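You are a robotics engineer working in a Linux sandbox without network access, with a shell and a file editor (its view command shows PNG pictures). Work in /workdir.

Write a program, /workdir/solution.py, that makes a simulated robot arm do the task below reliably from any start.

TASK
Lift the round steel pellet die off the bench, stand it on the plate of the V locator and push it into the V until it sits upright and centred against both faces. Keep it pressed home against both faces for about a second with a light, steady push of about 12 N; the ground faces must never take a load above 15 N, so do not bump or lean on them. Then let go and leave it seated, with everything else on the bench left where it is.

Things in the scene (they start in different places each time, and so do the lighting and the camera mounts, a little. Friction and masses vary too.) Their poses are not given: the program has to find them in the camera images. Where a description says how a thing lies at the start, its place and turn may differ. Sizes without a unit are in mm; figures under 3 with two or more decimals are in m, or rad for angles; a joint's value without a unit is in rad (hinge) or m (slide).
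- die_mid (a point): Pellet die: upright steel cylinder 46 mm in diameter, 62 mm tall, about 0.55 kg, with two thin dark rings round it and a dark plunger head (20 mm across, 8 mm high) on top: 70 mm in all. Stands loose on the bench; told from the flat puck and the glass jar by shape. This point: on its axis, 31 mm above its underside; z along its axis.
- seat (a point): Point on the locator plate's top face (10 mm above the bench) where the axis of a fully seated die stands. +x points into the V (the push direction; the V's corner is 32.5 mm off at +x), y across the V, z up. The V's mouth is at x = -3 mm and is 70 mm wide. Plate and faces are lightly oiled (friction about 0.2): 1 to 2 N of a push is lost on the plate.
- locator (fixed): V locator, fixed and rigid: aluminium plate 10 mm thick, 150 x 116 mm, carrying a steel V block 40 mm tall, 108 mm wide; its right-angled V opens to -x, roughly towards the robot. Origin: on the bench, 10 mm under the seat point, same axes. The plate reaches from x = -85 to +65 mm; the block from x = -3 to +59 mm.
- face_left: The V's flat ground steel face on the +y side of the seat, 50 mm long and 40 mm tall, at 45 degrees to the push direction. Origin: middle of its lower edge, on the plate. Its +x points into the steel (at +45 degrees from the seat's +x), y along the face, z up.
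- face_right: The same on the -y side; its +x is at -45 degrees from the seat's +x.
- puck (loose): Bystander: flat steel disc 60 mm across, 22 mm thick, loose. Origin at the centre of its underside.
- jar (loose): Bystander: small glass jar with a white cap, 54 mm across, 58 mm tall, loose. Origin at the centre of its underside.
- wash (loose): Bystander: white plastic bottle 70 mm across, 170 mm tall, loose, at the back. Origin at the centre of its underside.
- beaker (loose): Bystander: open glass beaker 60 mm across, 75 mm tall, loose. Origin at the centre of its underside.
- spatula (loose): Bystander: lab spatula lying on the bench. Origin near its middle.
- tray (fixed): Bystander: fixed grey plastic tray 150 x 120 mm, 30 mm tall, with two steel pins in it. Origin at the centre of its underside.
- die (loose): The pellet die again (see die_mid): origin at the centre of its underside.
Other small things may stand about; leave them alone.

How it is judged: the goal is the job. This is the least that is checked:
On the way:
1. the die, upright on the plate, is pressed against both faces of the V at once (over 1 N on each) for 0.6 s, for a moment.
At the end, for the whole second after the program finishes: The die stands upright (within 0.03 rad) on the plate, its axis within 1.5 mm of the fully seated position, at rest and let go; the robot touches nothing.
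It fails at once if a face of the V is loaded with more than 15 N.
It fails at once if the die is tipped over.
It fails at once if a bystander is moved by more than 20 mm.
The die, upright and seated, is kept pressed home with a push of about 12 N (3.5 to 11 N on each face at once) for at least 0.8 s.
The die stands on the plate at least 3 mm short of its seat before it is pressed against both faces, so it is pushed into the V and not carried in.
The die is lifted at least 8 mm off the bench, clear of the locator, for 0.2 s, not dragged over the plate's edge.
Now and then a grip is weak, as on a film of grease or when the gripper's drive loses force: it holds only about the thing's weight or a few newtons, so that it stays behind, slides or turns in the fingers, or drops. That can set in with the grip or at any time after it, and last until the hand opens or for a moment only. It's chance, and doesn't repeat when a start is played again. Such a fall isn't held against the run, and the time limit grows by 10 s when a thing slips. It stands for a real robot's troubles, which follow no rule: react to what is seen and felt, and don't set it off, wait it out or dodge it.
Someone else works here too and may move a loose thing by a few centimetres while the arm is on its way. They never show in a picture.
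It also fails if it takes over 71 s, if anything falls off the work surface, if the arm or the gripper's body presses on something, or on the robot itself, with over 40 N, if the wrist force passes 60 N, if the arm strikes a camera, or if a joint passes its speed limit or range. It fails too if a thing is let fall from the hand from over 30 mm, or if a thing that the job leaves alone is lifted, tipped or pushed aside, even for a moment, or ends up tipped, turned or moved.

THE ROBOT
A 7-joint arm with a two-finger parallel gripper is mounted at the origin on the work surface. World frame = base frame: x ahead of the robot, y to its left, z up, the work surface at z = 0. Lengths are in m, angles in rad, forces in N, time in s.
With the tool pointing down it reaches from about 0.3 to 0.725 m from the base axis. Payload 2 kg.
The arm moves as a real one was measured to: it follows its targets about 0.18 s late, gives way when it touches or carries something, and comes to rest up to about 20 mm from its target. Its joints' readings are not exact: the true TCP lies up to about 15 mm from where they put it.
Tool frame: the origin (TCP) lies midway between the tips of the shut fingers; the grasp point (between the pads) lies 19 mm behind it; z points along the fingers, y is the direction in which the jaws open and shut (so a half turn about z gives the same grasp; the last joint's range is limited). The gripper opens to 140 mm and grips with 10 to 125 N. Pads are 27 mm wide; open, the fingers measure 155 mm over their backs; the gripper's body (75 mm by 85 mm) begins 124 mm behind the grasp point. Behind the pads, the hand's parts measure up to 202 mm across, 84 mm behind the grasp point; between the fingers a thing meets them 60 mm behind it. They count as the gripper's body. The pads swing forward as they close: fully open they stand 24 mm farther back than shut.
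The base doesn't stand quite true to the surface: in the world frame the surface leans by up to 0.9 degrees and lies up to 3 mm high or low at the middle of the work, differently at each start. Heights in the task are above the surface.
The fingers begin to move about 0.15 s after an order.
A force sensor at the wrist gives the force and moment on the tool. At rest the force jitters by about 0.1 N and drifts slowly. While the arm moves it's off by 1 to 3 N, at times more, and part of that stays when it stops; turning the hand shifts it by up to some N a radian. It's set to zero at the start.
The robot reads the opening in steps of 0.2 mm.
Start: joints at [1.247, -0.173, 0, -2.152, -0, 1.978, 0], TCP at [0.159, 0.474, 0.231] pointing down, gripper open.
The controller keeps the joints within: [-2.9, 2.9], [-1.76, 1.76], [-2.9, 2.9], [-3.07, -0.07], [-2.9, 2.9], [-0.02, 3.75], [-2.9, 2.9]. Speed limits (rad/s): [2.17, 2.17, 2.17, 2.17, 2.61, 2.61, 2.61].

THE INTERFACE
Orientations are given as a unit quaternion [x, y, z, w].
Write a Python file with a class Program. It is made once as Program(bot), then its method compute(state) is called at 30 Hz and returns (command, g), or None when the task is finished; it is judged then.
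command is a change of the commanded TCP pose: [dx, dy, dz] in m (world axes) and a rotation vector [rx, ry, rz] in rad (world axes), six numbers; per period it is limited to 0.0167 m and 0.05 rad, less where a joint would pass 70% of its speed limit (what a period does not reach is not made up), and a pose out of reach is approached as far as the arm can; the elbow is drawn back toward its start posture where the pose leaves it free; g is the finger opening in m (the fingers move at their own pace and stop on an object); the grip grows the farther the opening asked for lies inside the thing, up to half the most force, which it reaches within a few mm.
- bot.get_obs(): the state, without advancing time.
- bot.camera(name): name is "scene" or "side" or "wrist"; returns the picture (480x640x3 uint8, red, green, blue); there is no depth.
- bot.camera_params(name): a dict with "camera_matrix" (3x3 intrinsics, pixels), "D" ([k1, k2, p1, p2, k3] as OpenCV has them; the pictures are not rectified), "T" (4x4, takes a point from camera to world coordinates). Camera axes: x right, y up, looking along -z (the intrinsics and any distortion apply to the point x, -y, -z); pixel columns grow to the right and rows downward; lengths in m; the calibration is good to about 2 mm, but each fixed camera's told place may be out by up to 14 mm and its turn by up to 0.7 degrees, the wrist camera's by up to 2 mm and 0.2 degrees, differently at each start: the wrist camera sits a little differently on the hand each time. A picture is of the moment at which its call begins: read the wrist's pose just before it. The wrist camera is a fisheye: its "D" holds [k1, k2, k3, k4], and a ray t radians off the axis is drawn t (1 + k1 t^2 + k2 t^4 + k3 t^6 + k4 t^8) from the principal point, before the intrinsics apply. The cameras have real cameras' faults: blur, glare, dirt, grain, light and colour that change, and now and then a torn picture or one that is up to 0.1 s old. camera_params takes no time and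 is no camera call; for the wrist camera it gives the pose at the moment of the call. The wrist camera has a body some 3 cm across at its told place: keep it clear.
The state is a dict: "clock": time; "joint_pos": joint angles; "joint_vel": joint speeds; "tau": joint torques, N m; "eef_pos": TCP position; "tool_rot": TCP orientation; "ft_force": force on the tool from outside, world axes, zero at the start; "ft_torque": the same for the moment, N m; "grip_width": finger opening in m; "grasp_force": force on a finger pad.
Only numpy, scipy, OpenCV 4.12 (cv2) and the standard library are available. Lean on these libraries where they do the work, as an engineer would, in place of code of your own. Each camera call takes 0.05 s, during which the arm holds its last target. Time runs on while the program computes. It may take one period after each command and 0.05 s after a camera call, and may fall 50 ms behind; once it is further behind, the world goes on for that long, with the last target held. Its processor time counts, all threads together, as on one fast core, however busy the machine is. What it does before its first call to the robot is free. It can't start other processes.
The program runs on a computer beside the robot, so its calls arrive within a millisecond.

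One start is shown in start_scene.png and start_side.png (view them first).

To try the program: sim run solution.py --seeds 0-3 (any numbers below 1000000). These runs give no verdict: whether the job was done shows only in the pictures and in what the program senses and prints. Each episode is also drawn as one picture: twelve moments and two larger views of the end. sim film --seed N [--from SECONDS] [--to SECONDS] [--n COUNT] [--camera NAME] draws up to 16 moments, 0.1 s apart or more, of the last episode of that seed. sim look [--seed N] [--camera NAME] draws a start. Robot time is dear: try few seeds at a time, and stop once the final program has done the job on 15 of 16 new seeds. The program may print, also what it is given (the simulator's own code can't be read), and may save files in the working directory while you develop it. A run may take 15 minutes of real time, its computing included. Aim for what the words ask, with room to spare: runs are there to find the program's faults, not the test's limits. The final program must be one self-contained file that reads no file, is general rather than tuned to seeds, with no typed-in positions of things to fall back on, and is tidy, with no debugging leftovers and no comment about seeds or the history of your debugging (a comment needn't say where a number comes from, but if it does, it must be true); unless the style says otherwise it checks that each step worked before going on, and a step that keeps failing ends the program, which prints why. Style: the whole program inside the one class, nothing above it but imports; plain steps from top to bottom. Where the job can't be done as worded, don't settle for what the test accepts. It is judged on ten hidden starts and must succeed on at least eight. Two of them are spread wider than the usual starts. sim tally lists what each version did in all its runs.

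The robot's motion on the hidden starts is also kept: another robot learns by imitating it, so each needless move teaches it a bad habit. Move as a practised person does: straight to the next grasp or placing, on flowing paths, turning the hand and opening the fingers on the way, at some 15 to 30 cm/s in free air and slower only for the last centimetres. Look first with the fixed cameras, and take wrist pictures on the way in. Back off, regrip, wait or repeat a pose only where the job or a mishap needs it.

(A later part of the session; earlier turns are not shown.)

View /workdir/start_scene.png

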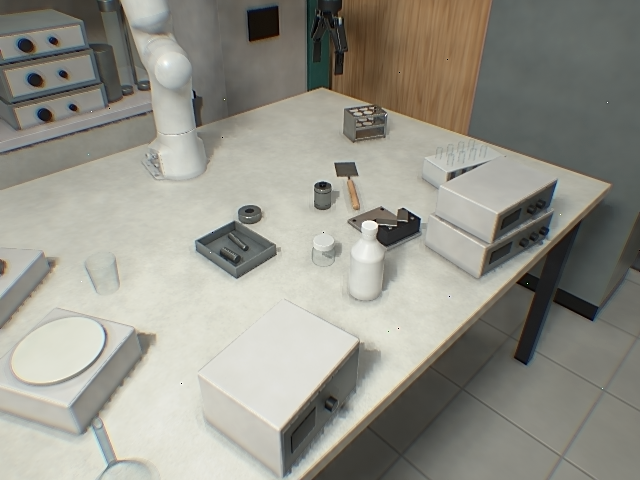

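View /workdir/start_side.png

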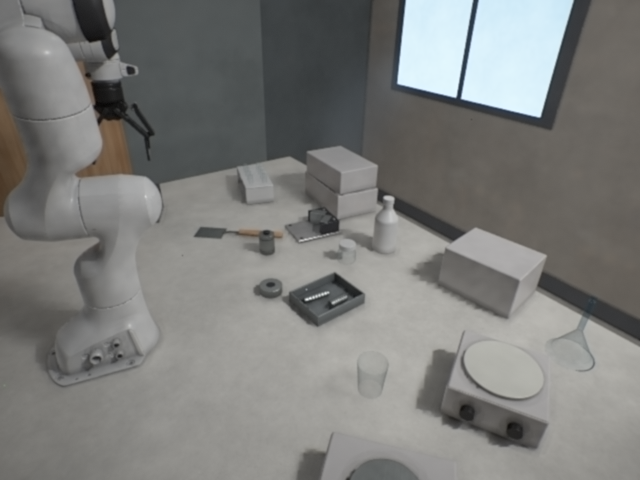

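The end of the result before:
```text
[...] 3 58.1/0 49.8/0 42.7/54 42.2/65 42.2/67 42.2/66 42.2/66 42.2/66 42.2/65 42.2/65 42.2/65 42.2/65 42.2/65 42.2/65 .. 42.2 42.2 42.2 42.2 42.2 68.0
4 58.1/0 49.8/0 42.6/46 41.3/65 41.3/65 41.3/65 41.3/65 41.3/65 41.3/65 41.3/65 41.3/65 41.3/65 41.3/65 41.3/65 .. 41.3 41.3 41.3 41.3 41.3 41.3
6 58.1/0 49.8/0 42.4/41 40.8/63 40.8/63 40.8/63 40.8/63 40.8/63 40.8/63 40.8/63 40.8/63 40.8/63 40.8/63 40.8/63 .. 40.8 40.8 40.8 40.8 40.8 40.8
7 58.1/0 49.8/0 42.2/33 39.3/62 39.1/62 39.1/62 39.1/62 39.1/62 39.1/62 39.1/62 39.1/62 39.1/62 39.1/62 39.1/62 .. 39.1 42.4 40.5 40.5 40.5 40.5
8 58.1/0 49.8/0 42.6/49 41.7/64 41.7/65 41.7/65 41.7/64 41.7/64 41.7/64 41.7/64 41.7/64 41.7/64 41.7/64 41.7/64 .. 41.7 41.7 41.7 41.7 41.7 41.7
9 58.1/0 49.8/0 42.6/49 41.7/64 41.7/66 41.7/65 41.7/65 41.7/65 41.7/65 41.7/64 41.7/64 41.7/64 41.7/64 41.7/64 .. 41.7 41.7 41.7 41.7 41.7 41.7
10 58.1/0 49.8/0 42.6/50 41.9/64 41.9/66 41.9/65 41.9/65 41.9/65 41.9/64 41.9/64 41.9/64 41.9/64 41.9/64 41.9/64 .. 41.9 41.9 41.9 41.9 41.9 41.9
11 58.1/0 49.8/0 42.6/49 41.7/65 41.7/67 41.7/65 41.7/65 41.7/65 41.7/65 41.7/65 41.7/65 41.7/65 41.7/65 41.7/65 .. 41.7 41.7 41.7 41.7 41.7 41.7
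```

```bash
cd /workdir/dev; python3 - <<'E'
s=open('cal3.py').read()
i=s.index("V={");j=s.index("import off")
s=s[:i]+'''V={}
for sg in (0,1):
  for r,rr,lo,hi in((23,23.2,47,57),(23,23.3,49,57),(23.1,23.3,46,58)):
    V[f'{sg} {r} {lo} {hi}']=f'[ring({r},60.5,64,{sg},-1),flanks(22.8,10,22.8,58,6),{pl},ring({rr},{lo},32,1,1),ring({rr},{hi},32,-1,1)]'
'''+s[j:]
s=s.replace("(('',lambda t:t),('s1.1',lambda t:t.replace('1.5 if name','1.1 if name')),('w',lambda t:t.replace('miss * weight[used]','miss * 1.5 * weight[used] ** 3')))","(('s1.1',lambda t:t.replace('1.5 if name','1.1 if name')),('s1.3',lambda t:t.replace('1.5 if name','1.3 if name')))").replace('{n:11s}','{n:13s}')
open('cal3.py','w').write(s)
E
python3 cal3.py 0 1 2 3 4 6 7 8 9 10 11; python3 vis.py 10 19 20 21 22 23 27 | tail -12; python3 vis.py 7 | head -16
```

```bash
cd /workdir/dev; sleep 45; python3 vis.py 10 19 20 21 22 23 27 >/dev/null
```

View /workdir/m0.png

```text
                                      0    1    2    3    4    6    7    8    9   10   11
0 23 47 57   s1.1  -1.6 sd 2.5 q0.52 -1.2 -3.6 -2.2 -0.8 -1.1  0.2  4.5 -2.9 -4.2 -5.1 -1.5
0 23 47 57   s1.3  -1.3 sd 2.7 q0.51 -1.5 -3.6 -2.4 -0.6 -0.9  0.5  5.8 -2.2 -3.3 -5.4 -1.1
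0 23 49 57   s1.1  -0.9 sd 2.3 q0.51 -1.5 -3.6 -1.6 -1.3 -1.4  0.7  5.0  0.2 -1.3 -4.3 -0.7
0 23 49 57   s1.3  -0.7 sd 2.7 q0.49 -2.2 -4.3 -1.7 -0.6 -1.1  1.0  6.1  0.5 -1.2 -4.4 -0.3
0 23.1 46 58 s1.1  -3.0 sd 2.5 q0.52 -2.1 -4.5 -3.9 -1.0 -2.3 -1.3  2.7 -5.4 -6.3 -5.9 -3.2
0 23.1 46 58 s1.3  -3.0 sd 2.6 q0.51 -2.2 -4.6 -3.9 -1.7 -2.2 -1.2  3.4 -5.6 -6.3 -5.8 -2.7
1 23 47 57   s1.1   0.2 sd 2.2 q0.49  0.5 -1.6 -2.2 -0.8 -1.1  0.2  4.6  4.0 -1.8  1.3 -0.4
1 23 47 57   s1.3   0.3 sd 2.5 q0.48  0.3 -1.6 -2.4 -0.6 -0.9  0.5  5.8  4.2 -2.5  0.9 -0.2
1 23 49 57   s1.1   0.9 sd 2.3 q0.50  1.6  0.1 -1.6 -1.3 -1.4  0.7  5.5  4.9 -1.0  2.5  0.2
1 23 49 57   s1.3   1.2 sd 2.4 q0.49  1.4  0.1 -1.7 -0.6 -1.1  1.0  6.1  5.0 -1.0  2.9  0.6
1 23.1 46 58 s1.1  -1.3 sd 2.2 q0.50 -0.9 -3.4 -3.9 -1.0 -2.3 -1.3  3.2  2.4 -3.9 -1.1 -2.1
1 23.1 46 58 s1.3  -1.4 sd 2.4 q0.47 -1.0 -3.5 -3.9 -1.7 -2.2 -1.2  3.7  2.6 -4.5 -1.3 -1.9
18 die  492.4  -29.3    5.7    0.0   0.65   0.41 True
19 locator  635.0  -98.0  -10.0 -412.5   0.00   0.03 False
20 locator  686.0 -125.0  -10.0 -187.5   0.00   0.03 False
21 locator  689.0 -134.0  -10.0 -187.5   0.00   0.06 False
22 locator  688.0 -139.8    8.7 -297.4   0.81   0.19 False
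23 locator  687.8 -139.3    7.8 -294.8   0.76   0.35 True
24 locator  688.3 -138.3    7.7 -286.9   0.69   0.38 True
25 locator  688.2 -138.6    7.2 -285.0   0.67   0.37 True
26 locator  688.1 -138.4    7.6 -285.0   0.68   0.33 True
27 locator  688.1 -138.0    7.4 -285.5   0.68   0.32 True
28 locator  688.3 -139.5    7.2 -290.1   0.64   0.49 True
28 die  688.5 -138.9   17.2    0.0   0.78   0.48 True
6 die  592.0    4.3   25.9    0.0   0.66   0.43 False
7 die  601.2   -0.5   16.4    0.0   0.55   0.50 True
8 die  593.9    4.1   24.0    0.0   0.66   0.18 False
9 die  541.2   -9.5    6.4    0.0   0.00   0.14 False
10 die  541.2   -6.5    6.4    0.0   0.00   0.19 False
11 die  596.4   -3.5   24.0    0.0   0.56   0.31 True
12 die  596.8   -3.8   24.3    0.0   0.50   0.34 True
13 die  596.8   -4.4   24.4    0.0   0.60   0.33 True
14 die  597.4   -4.6   22.6    0.0   0.50   0.30 False
15 die  597.2   -4.1   22.0    0.0   0.48   0.33 True
16 die  597.3   -3.7   20.9    0.0   0.56   0.29 False
17 die  597.6   -3.4   19.2    0.0   0.56   0.34 True
18 die  476.8  -46.1   38.1    0.0   0.35   0.38 False
19 die  597.6   -4.5   22.3    0.0   0.53   0.37 True
20 die  597.5   -4.5   22.8    0.0   0.53   0.36 True
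21 die  597.8   -4.5   21.2    0.0   0.52   0.34 True
```

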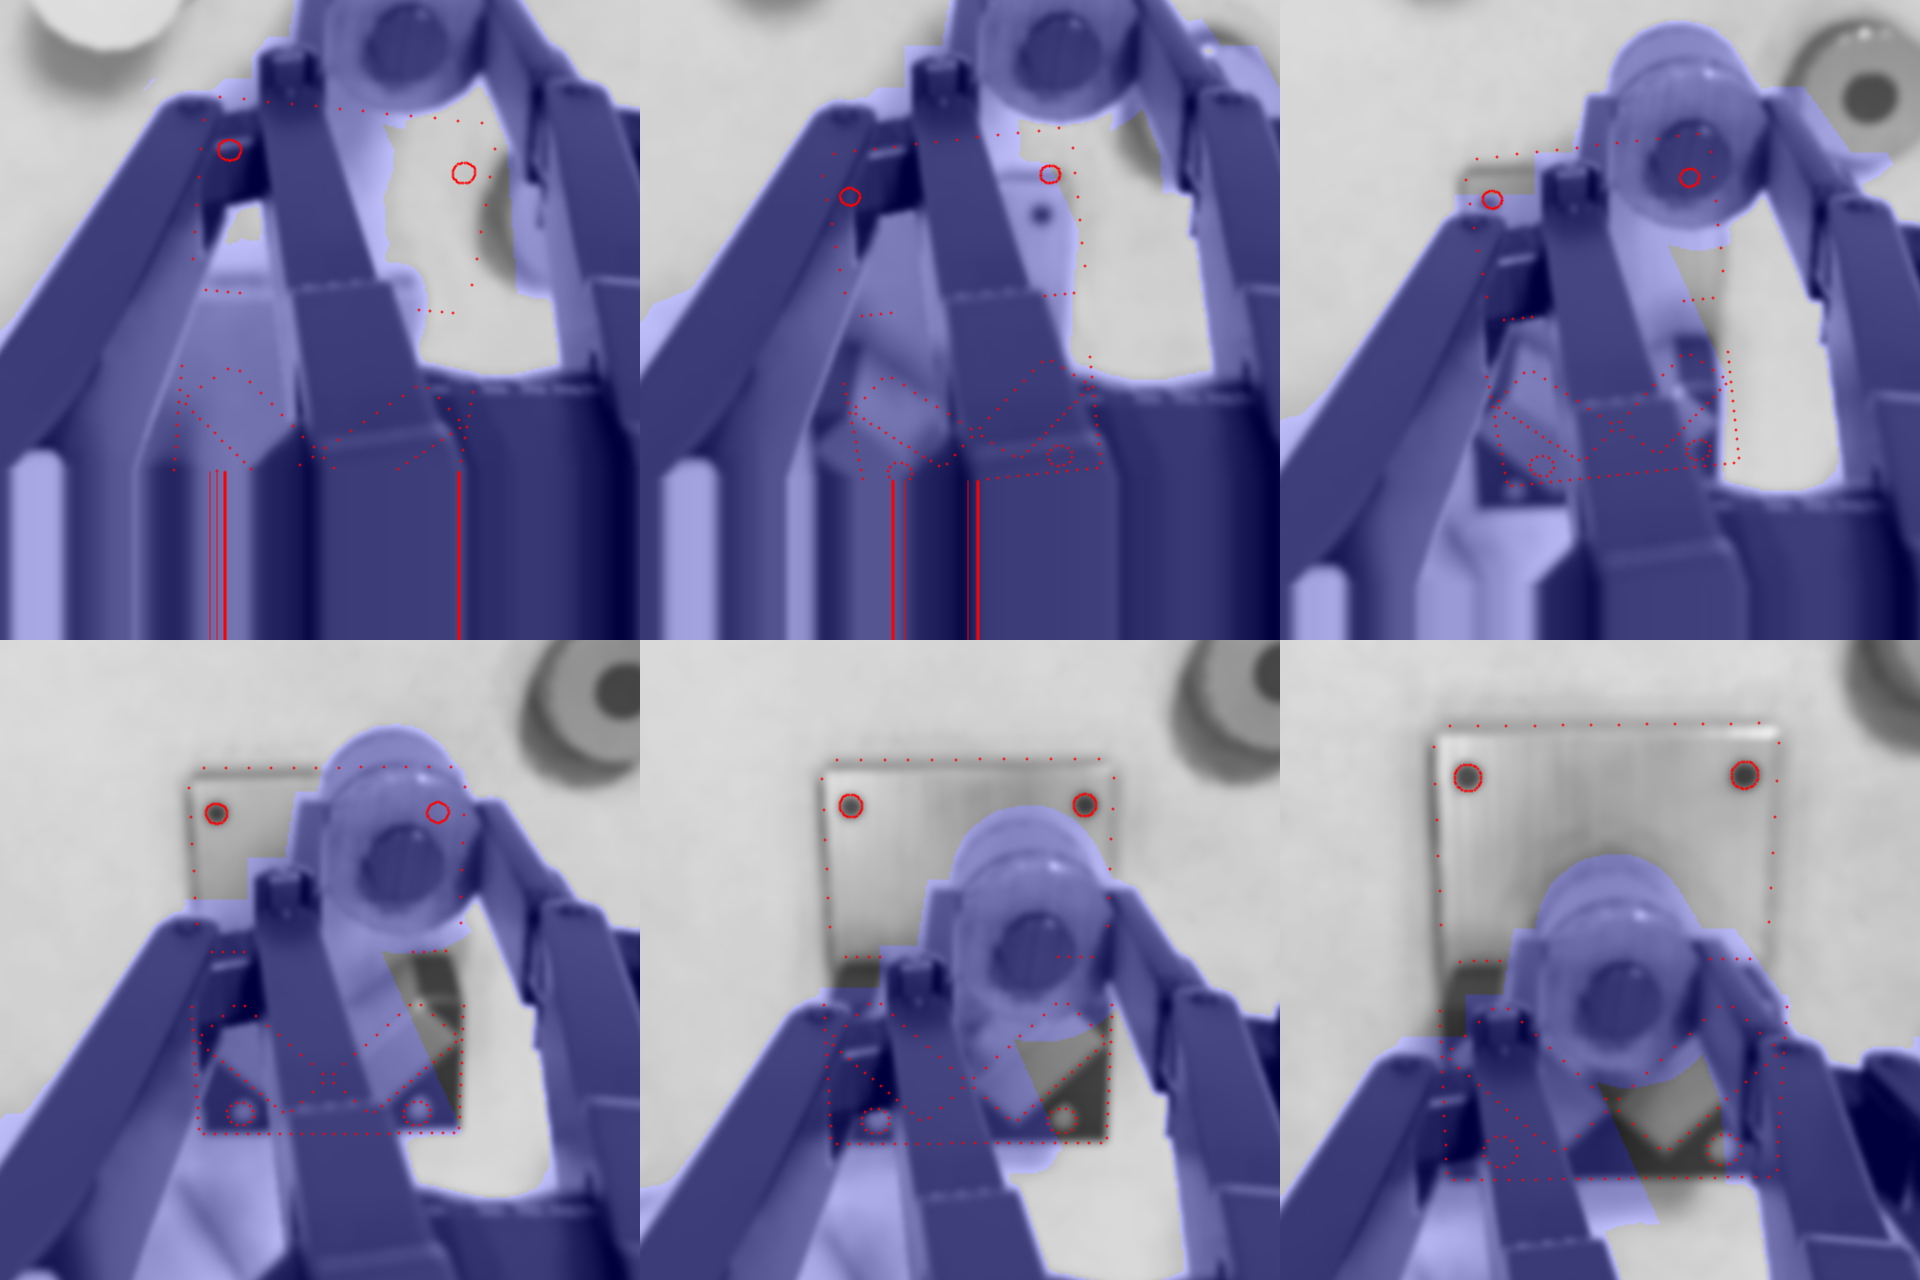

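```bash
cd /workdir; cp solution.py dev/sol_v2.py; cat > solution.py <<'E'
"""Stand the pellet die on the V locator, press it home with 12 N and leave it seated."""
from collections import deque
from copy import deepcopy
from types import SimpleNamespace

import cv2
import numpy as np
from scipy.interpolate import BSpline
from scipy.ndimage import maximum_filter
from scipy.optimize import least_squares
from scipy.spatial.transform import Rotation


class Program:
    """Units are m, rad, N and s. A thing's pose is [x, y, z, yaw] of its origin."""

    # The job
    PLATE = 0.010          # the plate's top above the bench
    WEIGHT = 5.4           # of the die
    OPEN = 0.068           # finger opening round the 46 mm die
    SHUT = 0.030           # opening asked for to grip it firmly
    GRIP_HEIGHT = 0.047    # TCP above the die's underside: the pads must pass over the 40 mm V block
    SHALLOW_GRIP = 0.0406  # the fingers flex to less than this opening when only their very tips hold the die
    HOVER = 0.105          # TCP above the die's underside when the fingers are well clear of it
    CARRY_HEIGHT = 0.080   # the die's underside clears the jar, the puck, the tray and the V block
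    RUN_UP = 0.018         # the die is stood this far short of its seat
    LEAN = 0.006           # and leaning back this much, as the push pitches it forward
    SLIDE_SPEED = 0.016
    STAND = 7.5            # load kept between die and plate, so that the push does not tip the die
    PUSH = 12.0
    PUSH_TIME = 1.1
    TRIES = 5

    # The arm: links (a, d, alpha in degrees) and a model of how it follows its target
    LINKS = ((0, 0.333, 0), (0, 0, -90), (0, 0.316, 90), (0.0825, 0, 90),
             (-0.0825, 0.384, -90), (0, 0, 90), (0.088, 0.107, 90))
    JOINT_SPRINGS = np.diag([40.0, 30, 50, 25, 35, 25, 10])
    FLANGE_SPRINGS = np.diag([400.0, 400, 400, 15, 15, 15])
    JOINT_FRICTION = np.array([0.65, 0.95, 0.55, 0.85, 0.5, 0.45, 0.35])  # the part made up for, N m
    LAG = 0.18
    COAST = 0.002                      # the hand runs this far past the end of a slow move
    POSE_GAIN, FORCE_GAIN = 2.0, 2.5   # integral gains, 1/s
    FORCE_SLACK = np.array([0.2, 0.5, 1.0])   # force errors left alone: along the V, across it, up
    TILT_SLACK = 0.012                 # turn left alone while pressing, as correcting it would add to the push

    def __init__(self, bot):
        cv2.setNumThreads(1)
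        self.bot = bot
        self.shapes = self.make_shapes()
        self.lens_maps = {}
        self.state = None
        self.last_look = -1.0
        self.locator = np.zeros(4)
        self.die_fixes, self.locator_fixes = [], []   # poses from the wrist camera
        self.reach_deeper = 0.0                       # added depth after a grip that was too shallow

        self.speed = 0.0
        self.soft = np.zeros(3, bool)   # the locator's axes that are under force control
        self.wanted = np.zeros(3)       # force to be felt along the soft axes
        self.effort = np.zeros(3)       # force the hand is expected to exert, in the locator's axes
        self.trim = np.zeros(6)         # integral part of the wrench
        self.rubbing = np.zeros(7)      # which way each joint last moved, -1 to 1
        self.past_aims, self.past_wanted, self.forces = deque(maxlen=15), deque(maxlen=6), deque(maxlen=14)
        self.steps = self.job()

    def compute(self, state):
        self.sense(state)
        try:
            next(self.steps)
        except StopIteration:
            return None
        return self.servo(), self.opening

    # ------------------------------------------------------------------ the job
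    # Each step yields once a period and returns None, or else what went wrong.

    def job(self):
        trouble = yield from self.survey()
        if trouble:
            print("Stopped:", trouble)
            return
        for attempt in range(1, self.TRIES + 1):
            trouble = yield from self.grasp()
            if not trouble and not self.on_runway():
                trouble = (yield from self.carry()) or (yield from self.set_down())
                if trouble and self.holding():
                    print("Stopped with the die in the hand:", trouble)
                    return
            trouble = trouble or (yield from self.slide()) or (yield from self.press())
            yield from self.let_go()
            if not trouble:
                yield from self.rise()
                trouble = yield from self.check_seated()
            if not trouble:
                print("Done: the die is seated.")
                return
            print(f"Try {attempt}: {trouble}")
            trouble = yield from self.find_die_again()
            if trouble:
                print("Stopped:", trouble)
                return
        print("Stopped: too many failed tries")

    def survey(self):
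        """Find the die, the locator and the tall bottle with the fixed cameras."""
        for _ in range(self.TRIES):
            views = self.look_at_bench()
            self.die, die_score = self.search_bench(views, "die")
            self.locator, locator_score = self.search_bench(views, "locator")
            self.bottle, _ = self.search_bench(views, "bottle")
            self.die_at_survey = self.die
            yield
            if die_score > 0.3 and locator_score > 0.11:
                return None
        return "the fixed cameras do not show both the die and the locator"

    def grasp(self):
        """Swing over the die, sink round its top under the wrist camera's guidance, and grip."""
        self.opening = self.OPEN
        if np.linalg.norm((self.die[:3] - self.tcp)[:2]) > 0.014:
            if self.hand_is_low():
                yield from self.rise()
            for left in self.travel(self.plan_swoop(), 0.28, 0.06, self.clear_yaw(self.die)):
                if left < 0.36:
                    self.watch_die()
                yield

        height = self.GRIP_HEIGHT - self.reach_deeper
        height += self.COAST * np.sign(self.tcp[2] - self.die[2] - height)
        deadline = self.now + 5.0
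        while True:
            goal = self.die[:3] + [0, 0, height]
            beside, above = np.linalg.norm((self.tcp - goal)[:2]), self.tcp[2] - goal[2]
            if -0.004 < above < 0.0015 and beside < 0.004:
                break
            if self.now > deadline or self.force_jump() > 6:
                yield from self.rise()
                return "the fingers did not get down round the die"
            if above > 0.025 and (beside > 0.008 or not self.die_is_sure()):
                goal[2] = self.die[2] + self.HOVER - 0.015
            self.steer(goal, 0.07)
            if above > 0.005:
                self.watch_die()
            yield

        self.hanging = self.earlier_force() - [0, 0, self.WEIGHT]
        self.opening = self.SHUT
        deadline = self.now + 0.8
        while self.state["grasp_force"] < 57 and self.now < deadline:
            self.steer(goal, 0.07)
            yield
        if self.state["grip_width"] < self.SHALLOW_GRIP:
            self.reach_deeper = min(self.reach_deeper + 0.007, 0.014)
            return "the fingers did not reach far enough down the die"
        if not self.gripping():
            return "no firm grip on the die"
        self.in_hand = self.turn.inv().apply(self.die[:3] - self.tcp) * [1, 0, 1]
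        return None

    def carry(self):
        """Lift the die and bring it over the plate, in front of the V."""
        began, floor = self.now, self.tcp[2]
        for left in self.travel(self.plan_carry(), 0.22, 0.04, self.clear_yaw(self.locator), self.LEAN):
            self.effort[2] = self.WEIGHT * min((self.now - began) / 0.2, 1)
            if not self.holding():
                return "the die slipped out of the fingers"
            if self.now > began + 1.0 and self.force_jump() > 15:
                return "the die struck something"
            if left < 0.24 and self.tcp[2] > floor + 0.02:
                self.watch_locator()
            deadline = self.now + 2.0
            while left < 0.045 and not self.locator_fixes:
                if self.now > deadline:
                    return "the wrist camera does not show the locator"
                self.speed = 0.0
                self.watch_locator()
                yield
            yield
        return None

    def set_down(self):
        """Lower the die until the plate takes its weight."""
        deadline = self.now + 3.0
        while True:
            self.hanging = self.earlier_force()
            if not self.holding():
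                return "the die slipped out of the fingers"
            if self.felt()[2] > 3.0:
                self.reach_deeper = 0.0
                return None
            if self.now > deadline:
                return "the die did not come to stand on the plate"
            gap = self.die_in_v()[2] - self.PLATE
            self.steer(self.hand_at(-self.RUN_UP, -0.02), np.clip(2.5 * gap, 0.018, 0.04))
            if gap > 0.012:
                self.watch_locator()
            yield

    def slide(self):
        """Slide the standing die along the plate until it meets the V."""
        self.soft = np.array([False, False, True])
        self.wanted = np.array([0, 0, self.STAND])
        self.effort = np.array([0.2 * self.STAND, 0, self.WEIGHT - self.STAND])
        self.past_wanted.clear()
        self.free_trim = self.trim.copy()
        deadline = self.now + 7.0
        while self.felt()[0] > -3.3 or self.die_in_v()[0] < -0.006:
            if not self.gripping() or self.die_in_v()[0] > 0.009:
                return "the die did not slide along with the fingers"
            if self.felt()[2] > 3.0 and not 0.0405 < self.grip_height() < 0.057:
                return "the fingers are too high or too low on the die"
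            if self.now > deadline or self.felt()[0] < -8.0:
                return "the die was stopped short of the V"
            self.steer(self.hand_at(0.02, 0), self.SLIDE_SPEED)
            yield
        return None

    def press(self):
        """Build up the push, let the V centre the die, hold the push, and ease it off."""
        self.soft = np.array([True, True, True])
        self.wanted[0] = self.felt()[0]
        self.past_wanted.clear()
        held, farthest, deadline = 0.0, 0.009, self.now + 6.0
        while held < self.PUSH_TIME:
            self.ramp_push(self.PUSH, 10.0)
            along, across, _ = self.felt()
            held = held + self.dt if abs(along + self.PUSH) < 1.5 and abs(across) < 2.5 else 0.0
            if along < -8.0:
                farthest = min(farthest, self.die_in_v()[0] + 0.003)
            if not self.gripping() or self.die_in_v()[0] > farthest or self.grip_height() < 0.04:
                return "the fingers slid on the die"
            if self.now > deadline:
                return "the push did not settle"
            yield
        deadline = self.now + 1.5
        while self.felt()[0] < -4.0 and self.now < deadline:
            self.ramp_push(0.0, 20.0)
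            yield
        return None

    def let_go(self):
        """Stop pushing and open the fingers where they are."""
        if self.soft.any():
            self.soft = np.zeros(3, bool)
            self.aim, self.trim = self.tcp.copy(), self.free_trim
            self.past_aims.clear()
        self.speed, self.effort, self.opening = 0.0, np.zeros(3), self.OPEN
        deadline = self.now + 1.0
        while self.state["grip_width"] < self.OPEN - 0.005 and self.now < deadline:
            yield

    def rise(self):
        """Draw the fingers straight up, clear of the die."""
        ends = [self.aim.copy(), self.aim + [0, 0, self.HOVER - self.GRIP_HEIGHT]]
        yield from self.travel(lambda: ends, 0.15, 0.0)

    def check_seated(self):
        """Measure the locator and the die on it in one and the same wrist picture."""
        up = np.array([0, 0, self.PLATE, 0])
        for _ in range(self.TRIES):
            view = self.look("wrist")
            without_die = deepcopy(view)
            self.hide_die(without_die, (self.locator + up)[:3])
            locator = self.locate(without_die, "locator", self.locator, 0.006, 0.015)
            die = None if locator is None else self.locate(view, "die", locator + up, 0.012, 0.0)
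            if die is not None and np.linalg.norm((die - locator)[:2]) < 0.003:
                return None
            yield
        return "the die is not seen in its seat"

    def find_die_again(self):
        """After a mishap: look under the hand, and failing that from higher up and with the fixed cameras."""
        for attempt in range(self.TRIES):
            deadline = self.now + 0.6
            while np.abs(self.state["joint_vel"]).max() > 0.1 and self.now < deadline:
                yield
            guess = np.r_[self.tcp[:2], self.die[2] + 0.5 * self.PLATE, 0]
            die = self.locate(self.look("wrist"), "die", guess, 0.021 if self.hand_is_low() else 0.12, 0.02)
            self.die_fixes = [] if die is None else [die]
            if die is None and attempt > 0:
                die, score = self.search_bench(self.look_at_bench(), "die")
                die = die if score > 0.33 else None
            yield
            if die is not None:
                self.die = self.on_plate(die)
                return None
            if attempt < 2:
                yield from self.rise()
        return "no upright die to be seen"

    # ------------------------------------------------------------------ places and routes

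    @staticmethod
    def heading(yaw):
        return Rotation.from_rotvec([0, 0, yaw]).as_matrix()

    def local(self, pose, points):
        return (points - pose[:3]) @ self.heading(pose[3])

    def die_in_v(self):
        """The held die's underside in the locator's frame."""
        return self.local(self.locator, self.tcp + self.turn.apply(self.in_hand))

    def hand_at(self, x, lift):
        """Where the TCP is when the held die is at x on the V's centre line, lift above the plate."""
        die = self.locator[:3] + self.heading(self.locator[3]) @ [x, 0, self.PLATE + lift]
        return die - self.aim_turn.apply(self.in_hand)

    def grip_height(self):
        """Height of the TCP over the plate."""
        return self.tcp[2] - self.locator[2] - self.PLATE

    def hand_is_low(self):
        return self.tcp[2] < self.die[2] + self.HOVER - 0.02

    def on_plate(self, die):
        """The die's pose, put at the plate's better known height if that is where it stands."""
        x, y, _ = self.local(self.locator, die[:3])
        if self.locator_fixes and -0.08 < x < 0.01 and abs(y) < 0.053:
            return np.r_[die[:2], self.locator[2] + self.PLATE, 0]
        return die

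    def on_runway(self):
        """Whether the gripped die already stands on the plate in front of the V."""
        x, y, _ = self.die_in_v()
        return bool(self.locator_fixes) and -0.06 < x < 0.005 and abs(y) < 0.006 + 0.3 * abs(x)

    def room_for_hand(self, points, yaw):
        """Least gap, seen from above, between the bottle and the hand with its TCP at the points. The bottle
        is taken to be both where the fixed cameras put it and as far off that as the die proved to be."""
        gaps = []
        for bottle in (self.bottle, self.bottle + self.die - self.die_at_survey):
            x, y, _ = np.atleast_2d(self.local(np.r_[bottle[:3], yaw], points)).T
            gaps.append(np.hypot(x, np.maximum(np.abs(y) - 0.055, 0)).min() - 0.055)
        return min(gaps)

    def clear_yaw(self, pose):
        """The hand's yaw nearest to the V's that keeps it off the bottle when it is over the pose."""
        yaws = self.locator[3] + np.array(sorted(np.linspace(-1.2, 1.2, 13), key=abs))
        return max(yaws, key=lambda yaw: min(self.room_for_hand(pose[:3], yaw), 0.02))

    def plan_swoop(self):
        """A curve from here that comes down on the die from above."""
        start = self.aim.copy()

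        def route():
            end = self.die[:3] + [0, 0, self.HOVER]
            return [start, end + [0, 0, min(0.4 * np.linalg.norm((end - start)[:2]), 0.11)], end]

        return route

    def plan_carry(self):
        """An arch from here to just above the plate, bowed towards the robot if the bottle is near."""
        start = self.aim.copy()

        def route(bow):
            top = self.hand_at(-self.RUN_UP - 0.005, self.CARRY_HEIGHT - self.PLATE)
            up = np.r_[start[:2], top[2]]
            shoulder = (top - up) * 0.1 / max(np.linalg.norm(top - up), 0.25)
            side = bow * self.heading(self.locator[3])[:, 0]
            return [start, up, up + shoulder - side, top - shoulder - side, top, self.hand_at(-self.RUN_UP, 0.02)]

        def room(bow):
            return min(self.room_for_hand(self.curve(route(bow))[20:-20], self.locator[3]), 0.035)

        best = max((0, 0.02, 0.04, 0.07, 0.1), key=room)
        return lambda: route(best)

    @staticmethod
    def curve(corners):
        """Points on the smooth path that starts and ends with the corners and rounds the others."""
        degree = min(2, len(corners) - 1)
        knots = np.r_[[0] * degree, np.linspace(0, 1, len(corners) - degree + 1), [1] * degree]
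        return BSpline(knots, np.array(corners), degree)(np.linspace(0, 1, 81))

    # ------------------------------------------------------------------ moving and feeling
    # The steps move the aim, which is where the hand should be; servo() makes the arm's target from it.

    def travel(self, route, top_speed, end_speed, yaw=None, lean=0.0):
        """Lead the aim along a route whose corners may shift on the way; yields the distance left."""
        first_turn = self.aim_turn
        last_turn = first_turn if yaw is None else Rotation.from_euler("xyz", [np.pi, -lean, yaw])
        swing = (last_turn * first_turn.inv()).as_rotvec()
        corners, done = np.array(route()), 0.0
        while done < 1:
            corners += (np.array(route()) - corners) * min(self.dt / 0.2, 1)
            path = self.curve(corners)
            run = np.r_[0, np.cumsum(np.linalg.norm(np.diff(path, axis=0), axis=1))]
            left = (1 - done) * run[-1]
            self.speed = min(self.speed + 0.5 * self.dt, top_speed, np.sqrt(end_speed ** 2 + 0.3 * left))
            rate = min(self.speed / run[-1], 0.9 / max(np.linalg.norm(swing), 1e-6))
            done = min(done + rate * self.dt, 1)
            self.aim = np.array([np.interp(done * run[-1], run, axis) for axis in path.T])
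            share = min(done / 0.85, 1)
            self.aim_turn = Rotation.from_rotvec(swing * share ** 2 * (3 - 2 * share)) * first_turn
            yield left

    def steer(self, goal, top_speed):
        """Move the aim one period towards a near goal."""
        frame = self.heading(self.locator[3])
        velocity = np.clip(4 * (goal - self.aim) @ frame, -top_speed, top_speed) * ~self.soft
        self.aim = self.aim + frame @ velocity * self.dt
        self.speed = 0.0

    def ramp_push(self, push, rate):
        """Bring the wanted push one period nearer to a value; most of the change is fed forward."""
        change = np.clip(push + self.wanted[0], -rate * self.dt, rate * self.dt)
        self.wanted[0] -= change
        self.effort[0] += 0.7 * change

    def sense(self, state):
        self.tcp, self.turn = np.array(state["eef_pos"]), Rotation.from_quat(state["tool_rot"])
        if self.state is None:
            self.aim, self.aim_turn = self.tcp.copy(), self.turn
            self.target, self.target_turn = self.tcp.copy(), self.turn
            self.opening, self.now = state["grip_width"], state["clock"]
        self.dt = min(state["clock"] - self.now, 0.12)
        self.state, self.now = state, state["clock"]
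        self.forces.append(np.array(state["ft_force"]))

    def earlier_force(self):
        """The wrist force of about a third of a second ago."""
        return np.median(list(self.forces)[:8], axis=0)

    def force_jump(self):
        return np.linalg.norm(self.forces[-1] - self.earlier_force())

    def felt(self):
        """Force of the locator on the held die, in the locator's axes."""
        return (np.mean(list(self.forces)[-2:], axis=0) - self.hanging) @ self.heading(self.locator[3])

    def holding(self):
        return 0.036 < self.state["grip_width"] < 0.05

    def gripping(self):
        return self.holding() and self.state["grasp_force"] > 30

    def arm_model(self):
        """The arm's 6x6 stiffness at the TCP and the matrix that takes a TCP motion to the joints' motion."""
        frame, axes, origins = np.eye(4), [], []
        for (a, d, alpha), q in zip(self.LINKS, self.state["joint_pos"]):
            c, s, ca, sa = np.cos(q), np.sin(q), np.cos(np.radians(alpha)), np.sin(np.radians(alpha))
            frame = frame @ [[c, -s, 0, a], [s * ca, c * ca, -sa, -sa * d], [s * sa, c * sa, ca, ca * d], [0, 0, 0, 1]]
            axes.append(frame[:3, 2])
            origins.append(frame[:3, 3])
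        flange, tcp = (np.c_[np.cross(axes, point - np.array(origins)), axes].T for point in (origins[-1], self.tcp))
        joints = self.JOINT_SPRINGS + flange.T @ self.FLANGE_SPRINGS @ flange
        return np.linalg.inv(tcp @ np.linalg.solve(joints, tcp.T)), np.linalg.pinv(tcp)

    def servo(self):
        """Offset the arm's target from the aim so that its springs give the wrench that is needed."""
        stiffness, to_joints = self.arm_model()
        frame = self.heading(self.locator[3])
        soft = frame @ np.diag(self.soft) @ frame.T
        firm = np.eye(6)
        firm[:3, :3] -= soft

        # Along the soft axes the aim follows the hand.
        self.aim = self.aim + soft @ (self.tcp - self.aim) * min(self.dt / 0.15, 1)
        self.past_aims.append(np.r_[self.now, self.aim, self.aim_turn.as_quat()])
        past = np.array(self.past_aims)

        # Joint friction is made up for in the direction in which the aim leads each joint.
        before = past[-min(len(past), 2)]
        led = np.r_[self.aim - before[1:4], (self.aim_turn * Rotation.from_quat(before[4:]).inv()).as_rotvec()]
        self.rubbing = np.clip(self.rubbing + to_joints @ firm @ led / 0.001, -1, 1)

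        # Along the firm axes the miss of the pose that is due is integrated, less so at speed.
        due = np.array([np.interp(self.now - self.LAG, past[:, 0], column) for column in past.T[1:]])
        miss = np.r_[due[:3] - self.tcp, (Rotation.from_quat(due[3:]) * self.turn.inv()).as_rotvec()]
        if self.soft.all():
            miss[3:] -= np.clip(miss[3:], -self.TILT_SLACK, self.TILT_SLACK)
        haste = np.linalg.norm(self.aim - due[:3]) / self.LAG / 0.2
        self.trim += self.POSE_GAIN / (1 + haste ** 2) * firm @ stiffness @ firm @ miss * self.dt

        # Along the soft axes the miss of the force that is due is integrated.
        if self.soft.any():
            self.past_wanted.append(self.wanted.copy())
            excess = self.felt() - self.past_wanted[0]
            excess -= np.clip(excess, -self.FORCE_SLACK, self.FORCE_SLACK)
            self.trim[:3] += self.FORCE_GAIN * soft @ frame @ excess * self.dt
        self.trim = np.clip(self.trim, [-20] * 3 + [-7] * 3, [20] * 3 + [7] * 3)

        wrench = self.trim + to_joints.T @ (self.JOINT_FRICTION * self.rubbing) + np.r_[frame @ self.effort, 0, 0, 0]
        offset = np.linalg.solve(stiffness, wrench)
        move = self.aim + offset[:3] - self.target
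        twist = (Rotation.from_rotvec(offset[3:]) * self.aim_turn * self.target_turn.inv()).as_rotvec()
        move *= 0.016 / max(np.linalg.norm(move), 0.016)
        twist *= 0.045 / max(np.linalg.norm(twist), 0.045)
        self.target = self.target + move
        self.target_turn = Rotation.from_rotvec(twist) * self.target_turn
        return np.r_[move, twist]

    # ------------------------------------------------------------------ seeing

    def watch_die(self):
        """Now and then, update the die's pose from a wrist picture."""
        if self.now - self.last_look < 0.22:
            return
        die = self.locate(self.look("wrist"), "die", self.die, 0.06 if len(self.die_fixes) > 1 else 0.09, 0.026)
        if die is not None:
            self.die_fixes.append(die)
            fixes = np.array(self.die_fixes)
            self.die = self.on_plate(np.r_[np.median(fixes[-3:, :2], axis=0), np.median(fixes[-5:, 2]), 0])

    def die_is_sure(self):
        """Whether the last two sightings of the die agree."""
        return len(self.die_fixes) > 1 and np.linalg.norm((self.die_fixes[-1] - self.die_fixes[-2])[:2]) < 0.005

    def watch_locator(self):
        """Now and then, update the locator's pose from a wrist picture."""
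        if self.now - self.last_look < 0.22:
            return
        view = self.look("wrist")
        self.hide_die(view, self.tcp + self.turn.apply(self.in_hand))
        locator = self.locate(view, "locator", self.locator, 0.018 if len(self.locator_fixes) > 1 else 0.045, 0.026)
        if locator is not None:
            self.locator_fixes.append(locator)
            self.locator = np.median(self.locator_fixes[-3:], axis=0)

    @staticmethod
    def make_shapes():
        """Edge models, drawn in mm. A row is a point on an edge (3), the edge's direction (3), the side
        from which it shows (3; zero: any) and which side of it is the darker (1: left, -1: right, 0: either)."""
        def line(start, end, count, dark=0, side=(0, 0)):
            start, end = np.array(start, float), np.array(end, float)
            points = start + (np.arange(count)[:, None] + 0.5) / count * (end - start)
            return np.c_[points, np.tile([*(end - start) / np.linalg.norm(end - start), *side, 0, dark], (count, 1))]

        def ring(radius, z, count, dark=0, side=0, centre=(0, 0)):
            angle = (np.arange(count) + 0.5) / count * 2 * np.pi
            c, s, zero = np.cos(angle), np.sin(angle), np.zeros(count)
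            return np.c_[centre[0] + radius * c, centre[1] + radius * s, zero + z, -s, c, zero,
                         side * c, side * s, zero, zero + dark]

        def mirrored(*parts):
            half = np.vstack(parts)
            return np.r_[half, half * [1, -1, 1, -1, 1, -1, 1, -1, 1, 1]]

        def flanks(r0, z0, r1, z1, count):
            return mirrored(line((0, r0, z0), (0, r1, z1), count))

        def locator(plate, screws, n):
            return mirrored(
                # the plate's outline and its screws
                line((-85, 58, 9), (-85, 0, 9), plate, 0, (1, 0)), line((-85, 58, 0), (-85, 0, 0), plate, 0, (-1, 0)),
                line((-10, 58, 9), (-85, 58, 9), plate, 0, (0, -1)), line((-10, 58, 0), (-85, 58, 0), plate, 0, (0, 1)),
                ring(4.5, 12, screws, 1, centre=(-68.5, 46.5)),
                # the dark block's outline and its bolts
                line((59, 0, 50), (59, 54, 50), 3 * n, 1, (-1, 0)), line((59, 0, 10), (59, 54, 10), 3 * n, 1, (1, 0)),
                line((59, 54, 50), (-3, 54, 50), 3 * n, 1, (0, -1)), line((59, 54, 10), (-3, 54, 10), 3 * n, 1, (0, 1)),
                line((-3, 54, 10), (-3, 35, 10), n, 1, (-1, 0)), line((-3, 54, 50), (-3, 35, 50), n, 1, (1, 0)),
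                ring(5.5, 53, 3 * n, -1, centre=(47, 36)),
                # the top of the bright steel that carries a face
                line((-3, 35, 50), (32.5, 0, 50), 2 * n), line((32.5, 0, 50), (50, 17.5, 50), n, -1),
                line((50, 17.5, 50), (14.5, 53, 50), 3 * n, -1), line((14.5, 53, 50), (-3, 35, 50), n, -1))

        shapes = {
            "die": [ring(23, 62, 14), ring(23, 0, 14, 0, 1), flanks(23, 4, 23, 58, 5), ring(10, 66, 10, 1)],
            # From close by the die's foot is lost in shadow; its upper dark ring and the plunger are sharp.
            "die, close": [ring(23, 60.5, 64, 0, -1), flanks(22.8, 10, 22.8, 58, 6),
                           ring(23.2, 49, 32, 1, 1), ring(23.2, 57, 32, -1, 1),
                           ring(9.3, 69, 24, 1, -1), ring(9.3, 64, 24, 1, 1)],
            "bottle": [ring(35, 0, 14, 0, 1), flanks(35, 5, 35, 110, 7), flanks(33, 120, 17, 142, 2),
                       flanks(17, 155, 17, 170, 1), ring(17, 170, 6)],
            "locator": [locator(4, 4, 1)],
            "locator, close": [locator(6, 32, 4)]}
        return {name: np.vstack(parts) * np.r_[[0.001] * 3, [1] * 7] for name, parts in shapes.items()}

    def look_at_bench(self):
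        return [self.look("scene", 3), self.look("side", 3)]

    def look(self, name, shots=1):
        """Take a picture, or the median of several, straighten it and work out its edges."""
        self.last_look = self.now
        wrist = name == "wrist"
        camera = self.bot.camera_params(name)
        greys = [cv2.cvtColor(self.bot.camera(name), cv2.COLOR_RGB2GRAY) for _ in range(shots)]
        grey = (np.median(greys, axis=0) if shots > 1 else greys[0]).astype(np.float32)

        border = (80, 30) if wrist else (0, 0)   # a straightened fisheye picture needs more room
        matrix = np.array(camera["camera_matrix"])
        pinhole = matrix + [[0, 0, border[0]], [0, 0, border[1]], [0, 0, 0]]
        if name not in self.lens_maps:
            make = cv2.fisheye.initUndistortRectifyMap if wrist else cv2.initUndistortRectifyMap
            size = (grey.shape[1] + 2 * border[0], grey.shape[0] + 2 * border[1])
            self.lens_maps[name] = make(matrix, np.array(camera["D"]), np.eye(3), pinhole, size, cv2.CV_16SC2)
        grey = cv2.remap(grey, *self.lens_maps[name], cv2.INTER_LINEAR, borderMode=cv2.BORDER_REPLICATE)
        grey = cv2.GaussianBlur(grey, (0, 0), 1.2 if wrist else 1.0)

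        dx, dy = cv2.Sobel(grey, -1, 1, 0, scale=1 / 8), cv2.Sobel(grey, -1, 0, 1, scale=1 / 8)
        scale = cv2.magnitude(dx, dy) + (0.015 if wrist else 0.03) * (grey + 8)
        view = SimpleNamespace(
            eye=np.array(camera["T"])[:3, 3],
            matrix=pinhole @ np.diag([1, -1, -1]) @ np.linalg.inv(camera["T"])[:3],
            slope=cv2.merge([dx, dy]),                  # for placing an edge exactly
            edges=cv2.merge([dx / scale, dy / scale]))  # length 0 to 1 in any light
        if wrist:
            self.hide_fingers(view)
        return view

    @staticmethod
    def pixels(view, points):
        seen = points @ view.matrix[:, :3].T + view.matrix[:, 3]
        return seen[..., :2] / seen[..., 2:]

    def hide(self, view, points):
        """Blank what lies behind the convex hull of the points."""
        hull = cv2.convexHull(self.pixels(view, points).round().astype(np.int32))
        for layer in (view.slope, view.edges):
            cv2.fillConvexPoly(layer, hull, (0, 0))

    def hide_die(self, view, underside):
        self.hide(view, self.shapes["die"][:, :3] * 1.13 + underside - [0, 0, 0.003])

    def hide_fingers(self, view):
        """Blank the hand. A part's two ends are given as (inner y, outer y, depth behind the TCP) in mm."""
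        half = self.state["grip_width"] * 500
        pad = [(half - 1.5, half + 10, -2), (half - 1.5, half + 10, 65)]
        inner_link = [(half - 2, half + 18, 50), (half / 2 - 6, half / 2 + 17, 140)]
        outer_link = [(half + 5, half + 35, 72), (half / 2 + 10, half / 2 + 51, 140)]
        body = [(0, 70, 141), (0, 70, 160)]
        for part in (pad, inner_link, outer_link, body):
            corners = np.array([(x, y, -depth) for *ys, depth in part for x in (-14, 14) for y in ys]) / 1000
            for side in (1, -1):
                self.hide(view, self.tcp + self.turn.apply(corners * [1, side, 1]))

    def facing(self, view, name, pose):
        """The edges of a shape that show from the camera: points, directions in the picture, dark sides.
        A round thing is turned to face the camera, so that its flanks are its outline."""
        sight = view.eye - pose[:3]
        frame = self.heading(pose[3] if name.startswith("locator") else np.arctan2(sight[1], sight[0]))
        rows = self.shapes[name]
        rows = rows[np.sum((sight @ frame - rows[:, :3]) * rows[:, 6:9], axis=1) >= 0]
        points, ahead = rows[:, :3] @ frame.T, (rows[:, :3] + 0.001 * rows[:, 3:6]) @ frame.T
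        along = self.pixels(view, pose[:3] + ahead) - self.pixels(view, pose[:3] + points)
        along /= np.linalg.norm(along, axis=1, keepdims=True) + 1e-9
        return points, along.astype(np.float32), rows[:, 9].astype(np.float32)

    def match(self, view, name, places, yaw):
        """How well, up to 1, the picture's edges follow the shape put at each of some nearby places."""
        points, along, dark = self.facing(view, name, np.r_[places.mean(axis=0), yaw])
        base = (places @ view.matrix[:, :3].T + view.matrix[:, 3]).astype(np.float32)
        shape = (points @ view.matrix[:, :3].T).astype(np.float32)
        u, v, w = (base[:, i, None] + shape[:, i] for i in range(3))
        dx, dy = cv2.split(cv2.remap(view.edges, u / w, v / w, cv2.INTER_LINEAR))
        across = dy * along[:, 0] - dx * along[:, 1]
        across = np.where(dark == 0, np.abs(across), across * dark)
        return (across - np.abs(dx * along[:, 0] + dy * along[:, 1])).mean(axis=1)

    def scan(self, view, name, grid, yaws, tile):
        """Scores for every place of a grid and every yaw, worked out tile by tile."""
        scores = np.zeros((*grid.shape[:3], len(yaws)), np.float32)
        for i in range(0, grid.shape[0], tile):
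            for j in range(0, grid.shape[1], tile):
                places = grid[i:i + tile, j:j + tile]
                for k, yaw in enumerate(yaws):
                    found = self.match(view, name, places.reshape(-1, 3), yaw)
                    scores[i:i + tile, j:j + tile, :, k] = found.reshape(places.shape[:3])
        return scores

    def search_bench(self, views, name):
        """Best pose of a shape anywhere on the bench before the arm, and its score. The fixed cameras'
        calibrations disagree, so each may put the shape a little way from where the other does."""
        step, yaws = (0.008, np.linspace(-0.75, 0.75, 11)) if name == "locator" else (0.004, [0.0])
        grid = np.stack(np.meshgrid(np.arange(0.28, 0.9, step), np.arange(-0.46, 0.46, step), [0.0]), axis=-1)
        scores = np.array([self.scan(view, name, grid, yaws, 40)[:, :, 0] for view in views])
        slack = round(0.016 / step)
        agreed = maximum_filter(scores, (1, 2 * slack + 1, 2 * slack + 1, 1)).mean(axis=0)
        i, j, k = np.unravel_index(agreed.argmax(), agreed.shape)
        near = np.s_[max(i - slack, 0):i + slack + 1, max(j - slack, 0):j + slack + 1]
        peaks = [score[near][..., k] for score in scores]
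        places = [grid[near].reshape(-1, 3)[peak.argmax()] for peak in peaks]
        weights = [max(peak.max(), 0.01) ** 2 for peak in peaks]
        return np.r_[np.average(places, axis=0, weights=weights), yaws[k]], agreed.max()

    def locate(self, view, name, guess, reach, height_slack):
        """A thing's pose in a wrist picture, near the guess; None if it is not clearly seen.
        The puck looks like a die that stands too high, so the runner-up gets its turn too."""
        span = np.arange(-reach, reach + 0.001, 0.003)
        grid = np.stack(np.meshgrid(span, span, [-0.01, 0, 0.01] if height_slack else [0]), axis=-1) + guess[:3]
        yaws = guess[3] + np.linspace(-2.5, 2.5, 5) * reach if name == "locator" else [0.0]
        scores = self.scan(view, name, grid, yaws, 24)
        for _ in range(2):
            if scores.max() < (0.2 if name == "locator" else 0.25):
                break
            best = np.unravel_index(scores.argmax(), scores.shape)
            pose = np.r_[grid[best[:3]], yaws[best[3]]]
            for window in (6, 4, 3):
                pose, share = self.fit(view, name + ", close", pose, window, height_slack > 0)
            if share > 0.42 and abs(pose[2] - guess[2]) <= height_slack:
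                return pose
            scores[np.linalg.norm((grid - grid[best[:3]])[..., :2], axis=-1) < 0.025] = 0
        return None

    def fit(self, view, name, pose, window, free_height):
        """Fit a shape to the strongest edges within a window of pixels; also the share of it that fits."""
        points, along, dark = self.facing(view, name, pose)
        at, normal = self.pixels(view, pose[:3] + points), along[:, ::-1] * [-1, 1]
        offsets = np.arange(-window, window + 0.1, 0.25)
        probes = (at[:, None] + offsets[:, None] * normal[:, None]).astype(np.float32)
        slope, edge = (np.einsum("ijk,ik->ij", cv2.remap(layer, probes, None, cv2.INTER_CUBIC), normal)
                       for layer in (view.slope, view.edges))
        slope = np.where(dark[:, None] == 0, np.abs(slope), slope * dark[:, None])
        peak = slope.argmax(axis=1)
        weight = np.abs(edge[np.arange(len(peak)), peak])
        shown = (slope != 0).all(axis=1)
        used = shown & (peak > 0) & (peak < len(offsets) - 1) & (weight > 0.3) & (slope.max(axis=1) > 0)
        if used.sum() < 20:
            return pose, 0.0
        found = (at + offsets[peak, None] * normal)[used]
        units = np.array([0.001, 0.001, 0.001 * free_height, 0.01 * name.startswith("locator")])

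        def misses(change):
            moved = pose[:3] + units[:3] * change[:3] + points[used] @ self.heading(units[3] * change[3]).T
            miss = np.sum((self.pixels(view, moved) - found) * normal[used], axis=1)
            return np.r_[miss * weight[used], 0.03 * change]

        best = least_squares(misses, np.zeros(4), loss="cauchy", f_scale=window / 6, max_nfev=8)
        return pose + best.x * units, np.sum(np.abs(best.fun[:-4]) < 0.8) / shown.sum()
E
cd dev; python3 - <<'E'
s=open('wrap.txt').read()
s=s.replace('level=False','hs').replace('reach,level)','reach,hs)').replace('level=level','hs=hs')
s=s.replace("        return r\n    def compute","        if name=='die' and hs==0 and r is not None: print('seat',(self.local(np.array(guess),r[:3])*1e3).round(1)[:2])\n        return r\n    def compute")
open('wrap.txt','w').write(s)
s=open('loc.py').read().replace("level=0","hs");open('loc.py','w').write(s)
E
cat > replay.py <<'E'
# replay recorded wrist pictures through the present vision code
import sys,time;sys.path.insert(0,'/workdir')
from rep import *
from off import mk
from cal import truth
from solution import Program
f0=Program.fit;m0=Program.scan
def fit(s,*a): r=f0(s,*a);s.share=r[1];return r
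def scan(s,*a): r=m0(s,*a);s.sc=r.max();s.share=0;return r
Program.fit=fit;Program.scan=scan
for s in sys.argv[1:]:
    log,pics,fits=run(s);out=[];z=[];tm=0;tg=next(l['clock'] for l in log if .038<l['grip_width']<.045)
    for x in fits:
        pc=pics[x['pic']];P,b=mk(pc['state']);b.d={'wrist':[pc['im']],'wrist_p':pc['p']};P.look('wrist');t=time.process_time();v=P.look('wrist')
        hs=x.get('hs',0 if x.get('level') else .026)
        if x['name']=='locator':
            P.hide_die(v,P.tcp+P.turn.apply(x['in_hand']) if pc['state']['grip_width']<.05 else x['guess'][:3]+[0,0,.01])
        r=P.locate(v,x['name'],x['guess'],x['reach'],hs);tm=max(tm,time.process_time()-t)
        out.append((x['name'][0].upper() if r is not None else x['name'][0])+'%02d/%02d'%(P.sc*100,P.share*100))
        if r is not None and x['name']=='die' and x['t']<tg: z.append(r[2])
        if hs==0 and r is not None: out[-1]+=str((P.local(x['guess'],r[:3])*1e3).round(1)[:2])
    t=truth(s)
    print(s,'zerr %.1f'%((np.median(z[-5:])-t[0])*1e3) if t else '','cpu %.3f'%tm,' '.join(out[:40]))
E
python3 replay.py 0 1 2 3 4 6 7 8 9 10 11; python3 loc.py "{}"
```

```text
0 zerr -1.4 cpu 0.110 d11/00 d02/00 d17/00 D49/71 D53/71 D43/68 D37/55 D37/61 D36/57 D39/52 d24/00 L22/59 l17/00 L25/48 L31/58 L27/54 D43/59 L50/62 D36/63 D44/59 D44/62
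1 zerr -3.8 cpu 0.094 D60/79 D30/61 d26/51 D48/56 D48/67 D43/55 D40/57 D38/54 D38/56 D40/46 d21/00 L49/57 L37/67 L34/62 L34/65 L35/73 D53/56 L50/69 D42/55 D42/56 D44/56
2 zerr -1.2 cpu 0.141 D38/48 D55/69 D56/73 D35/65 d17/00 D29/82 D54/79 D53/73 D54/72 D57/66 D52/60 D49/62 l15/00 L21/80 l17/00 L34/69 L30/74 L30/76 L50/80 D36/63[-0.5  0.2] L49/74 D33/64[-0.6  0.3] L49/77 D30/62[-0.6  0.3] L54/74 D33/67[-0.3  0. ] L54/77 D33/72[-0.3 -0.1]
3 zerr -1.7 cpu 0.126 D53/60 D57/66 d18/00 d10/00 D37/69 D52/66 D44/61 D45/63 D49/62 D54/58 D45/56 D44/55 L60/57 L70/66 L50/65 L36/70 L38/73 L40/65 L38/66 L38/64 D39/52 L59/64 D41/68[-1.5  1.1] L59/65 D41/66[-1.5  1. ] L59/66 D42/63[-1.5  0.9] L59/65 D45/67[-1.   0.4] L59/61 D50/67[-0.9  0.4]
4 zerr -1.8 cpu 0.152 D49/51 D32/65 d01/00 d07/00 d18/00 D52/71 D51/68 D50/74 D53/72 D56/64 D51/61 D48/58 L59/56 L61/58 L57/57 L46/64 L32/62 L36/58 L31/55 L32/62 L51/67 D44/53[-0.3  1.5] L48/69 D42/50[-0.3  1.3] L48/68 D45/54[-0.3  1.4] L48/65 D50/47[0. 1.] L47/64 D48/45[-0.   0.9]
6 zerr 1.1 cpu 0.120 D29/66 D51/57 D47/62 d14/00 d12/00 D26/74 D50/74 D53/69 D48/65 D44/66 D47/72 D42/68 L38/59 L38/57 L25/57 L28/64 L28/56 L30/56 L28/48 L52/66 D39/65[0.1 1.3]
7 zerr -0.5 cpu 0.149 D43/57 D50/56 d18/00 d13/00 d18/00 D31/63 D35/59 D33/52 D31/50 D34/51 D30/59 D36/58 D38/54 D37/51 D37/54 D35/56 D31/61 D33/59 D40/54 D41/52 L63/48 L61/48 L62/50 L48/47 L34/54 L29/65 L27/58 L50/64 D46/50[-1.  -1.5]
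8 zerr 1.4 cpu 0.106 D56/69 D52/68 D52/58 D56/66 D39/75 D43/65 D55/63 D54/51 D46/50 D44/51 D40/46 D45/47 L50/51 L57/52 L50/49 L34/56 L31/48 L34/51 L31/49 L30/56 L49/56 D54/51[-0.1  1.6]
9 zerr -0.6 cpu 0.145 D42/67 D57/67 D59/65 D62/64 D57/63 D51/57 D62/69 D51/66 D46/65 D52/66 D55/56 D53/50 L21/44 L23/62 L22/62 L33/64 L34/73 L38/77 L36/58 L39/55 L52/74 D56/52[-0.1 -0.1]
10 zerr -4.2 cpu 0.134 d30/30 D61/70 D62/72 d24/00 d13/00 D38/80 D51/59 D51/63 D47/61 D48/56 D46/56 D46/57 D39/54 l02/00 l03/00 l06/00 l18/00 L34/77 L37/66 L38/68 L33/63 L32/66 L49/67 D49/57[-0.2  0.8]
11 zerr -0.5 cpu 0.161 D48/73 D55/72 D58/68 D59/62 D44/72 D38/63 D52/62 D46/60 D48/58 D47/61 D48/60 D47/62 L65/56 L65/55 L66/59 L57/68 L37/66 L34/61 L33/65 L32/60 L51/70 D47/56[-0.1  1.3]
{}
0 T 14.1 grasp 3.8 carry 2.3 set_d 1.1 slide 1.5 press 2.9 let_g 0.2 rise 0.9 |grasp -1.4 -0.9 47.8 |end  0.3  0.0  9.6 |peak 7.3 held 1.5 tilt 0.008 N 7.9 zmax 92 
1 T 13.2 grasp 3.5 carry 1.9 set_d 0.7 slide 1.6 press 3.1 let_g 0.2 rise 0.9 |grasp -0.8  0.4 49.8 |end  0.2  0.1  9.5 |peak 6.9 held 2.3 tilt 0.006 N 7.5 zmax 92 
2 T 13.4 grasp 3.8 carry 2.0 set_d 0.8 slide 1.3 press 3.0 let_g 0.2 rise 0.9 |grasp -0.3 -0.1 48.4 |end  0.3 -0.0  9.6 |peak 6.7 held 2.0 tilt 0.005 N 7.8 zmax 91 
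3 T 13.5 grasp 3.7 carry 1.9 set_d 0.8 slide 1.6 press 3.0 let_g 0.2 rise 0.9 |grasp -0.6 -2.1 48.6 |end  0.2  0.1  9.6 |peak 7.2 held 2.3 tilt 0.010 N 7.3 zmax 88 
4 T 13.9 grasp 3.5 carry 1.5 set_d 0.9 slide 1.5 press 4.0 let_g 0.2 rise 0.9 |grasp  0.7 -0.2 47.2 |end  0.2  0.1  9.6 |peak 7.3 held 3.2 tilt 0.009 N 7.9 zmax 90 
5 T 14.3 grasp 3.9 carry 2.5 set_d 1.0 slide 1.5 press 2.9 let_g 0.2 rise 0.9 |grasp -0.8  0.0 47.4 |end  0.2  0.0  9.5 |peak 6.0 held 2.1 tilt 0.003 N 9.2 zmax 92 
6 T 16.5 grasp 4.0 carry 2.8 set_d 1.0 slide 1.8 press 4.5 let_g 0.2 rise 0.9 |grasp  0.3 -3.7 46.9 |end  0.3  0.1  9.6 |peak 10.1 held 4.3 tilt 0.010 N 7.5 zmax 91 
7 T 13.5 grasp 3.9 carry 2.1 set_d 0.8 slide 1.4 press 2.8 let_g 0.2 rise 0.9 |grasp  0.4 -2.4 48.8 |end  0.3  0.1  9.6 |peak 8.1 held 1.8 tilt 0.006 N 5.3 zmax 91
```

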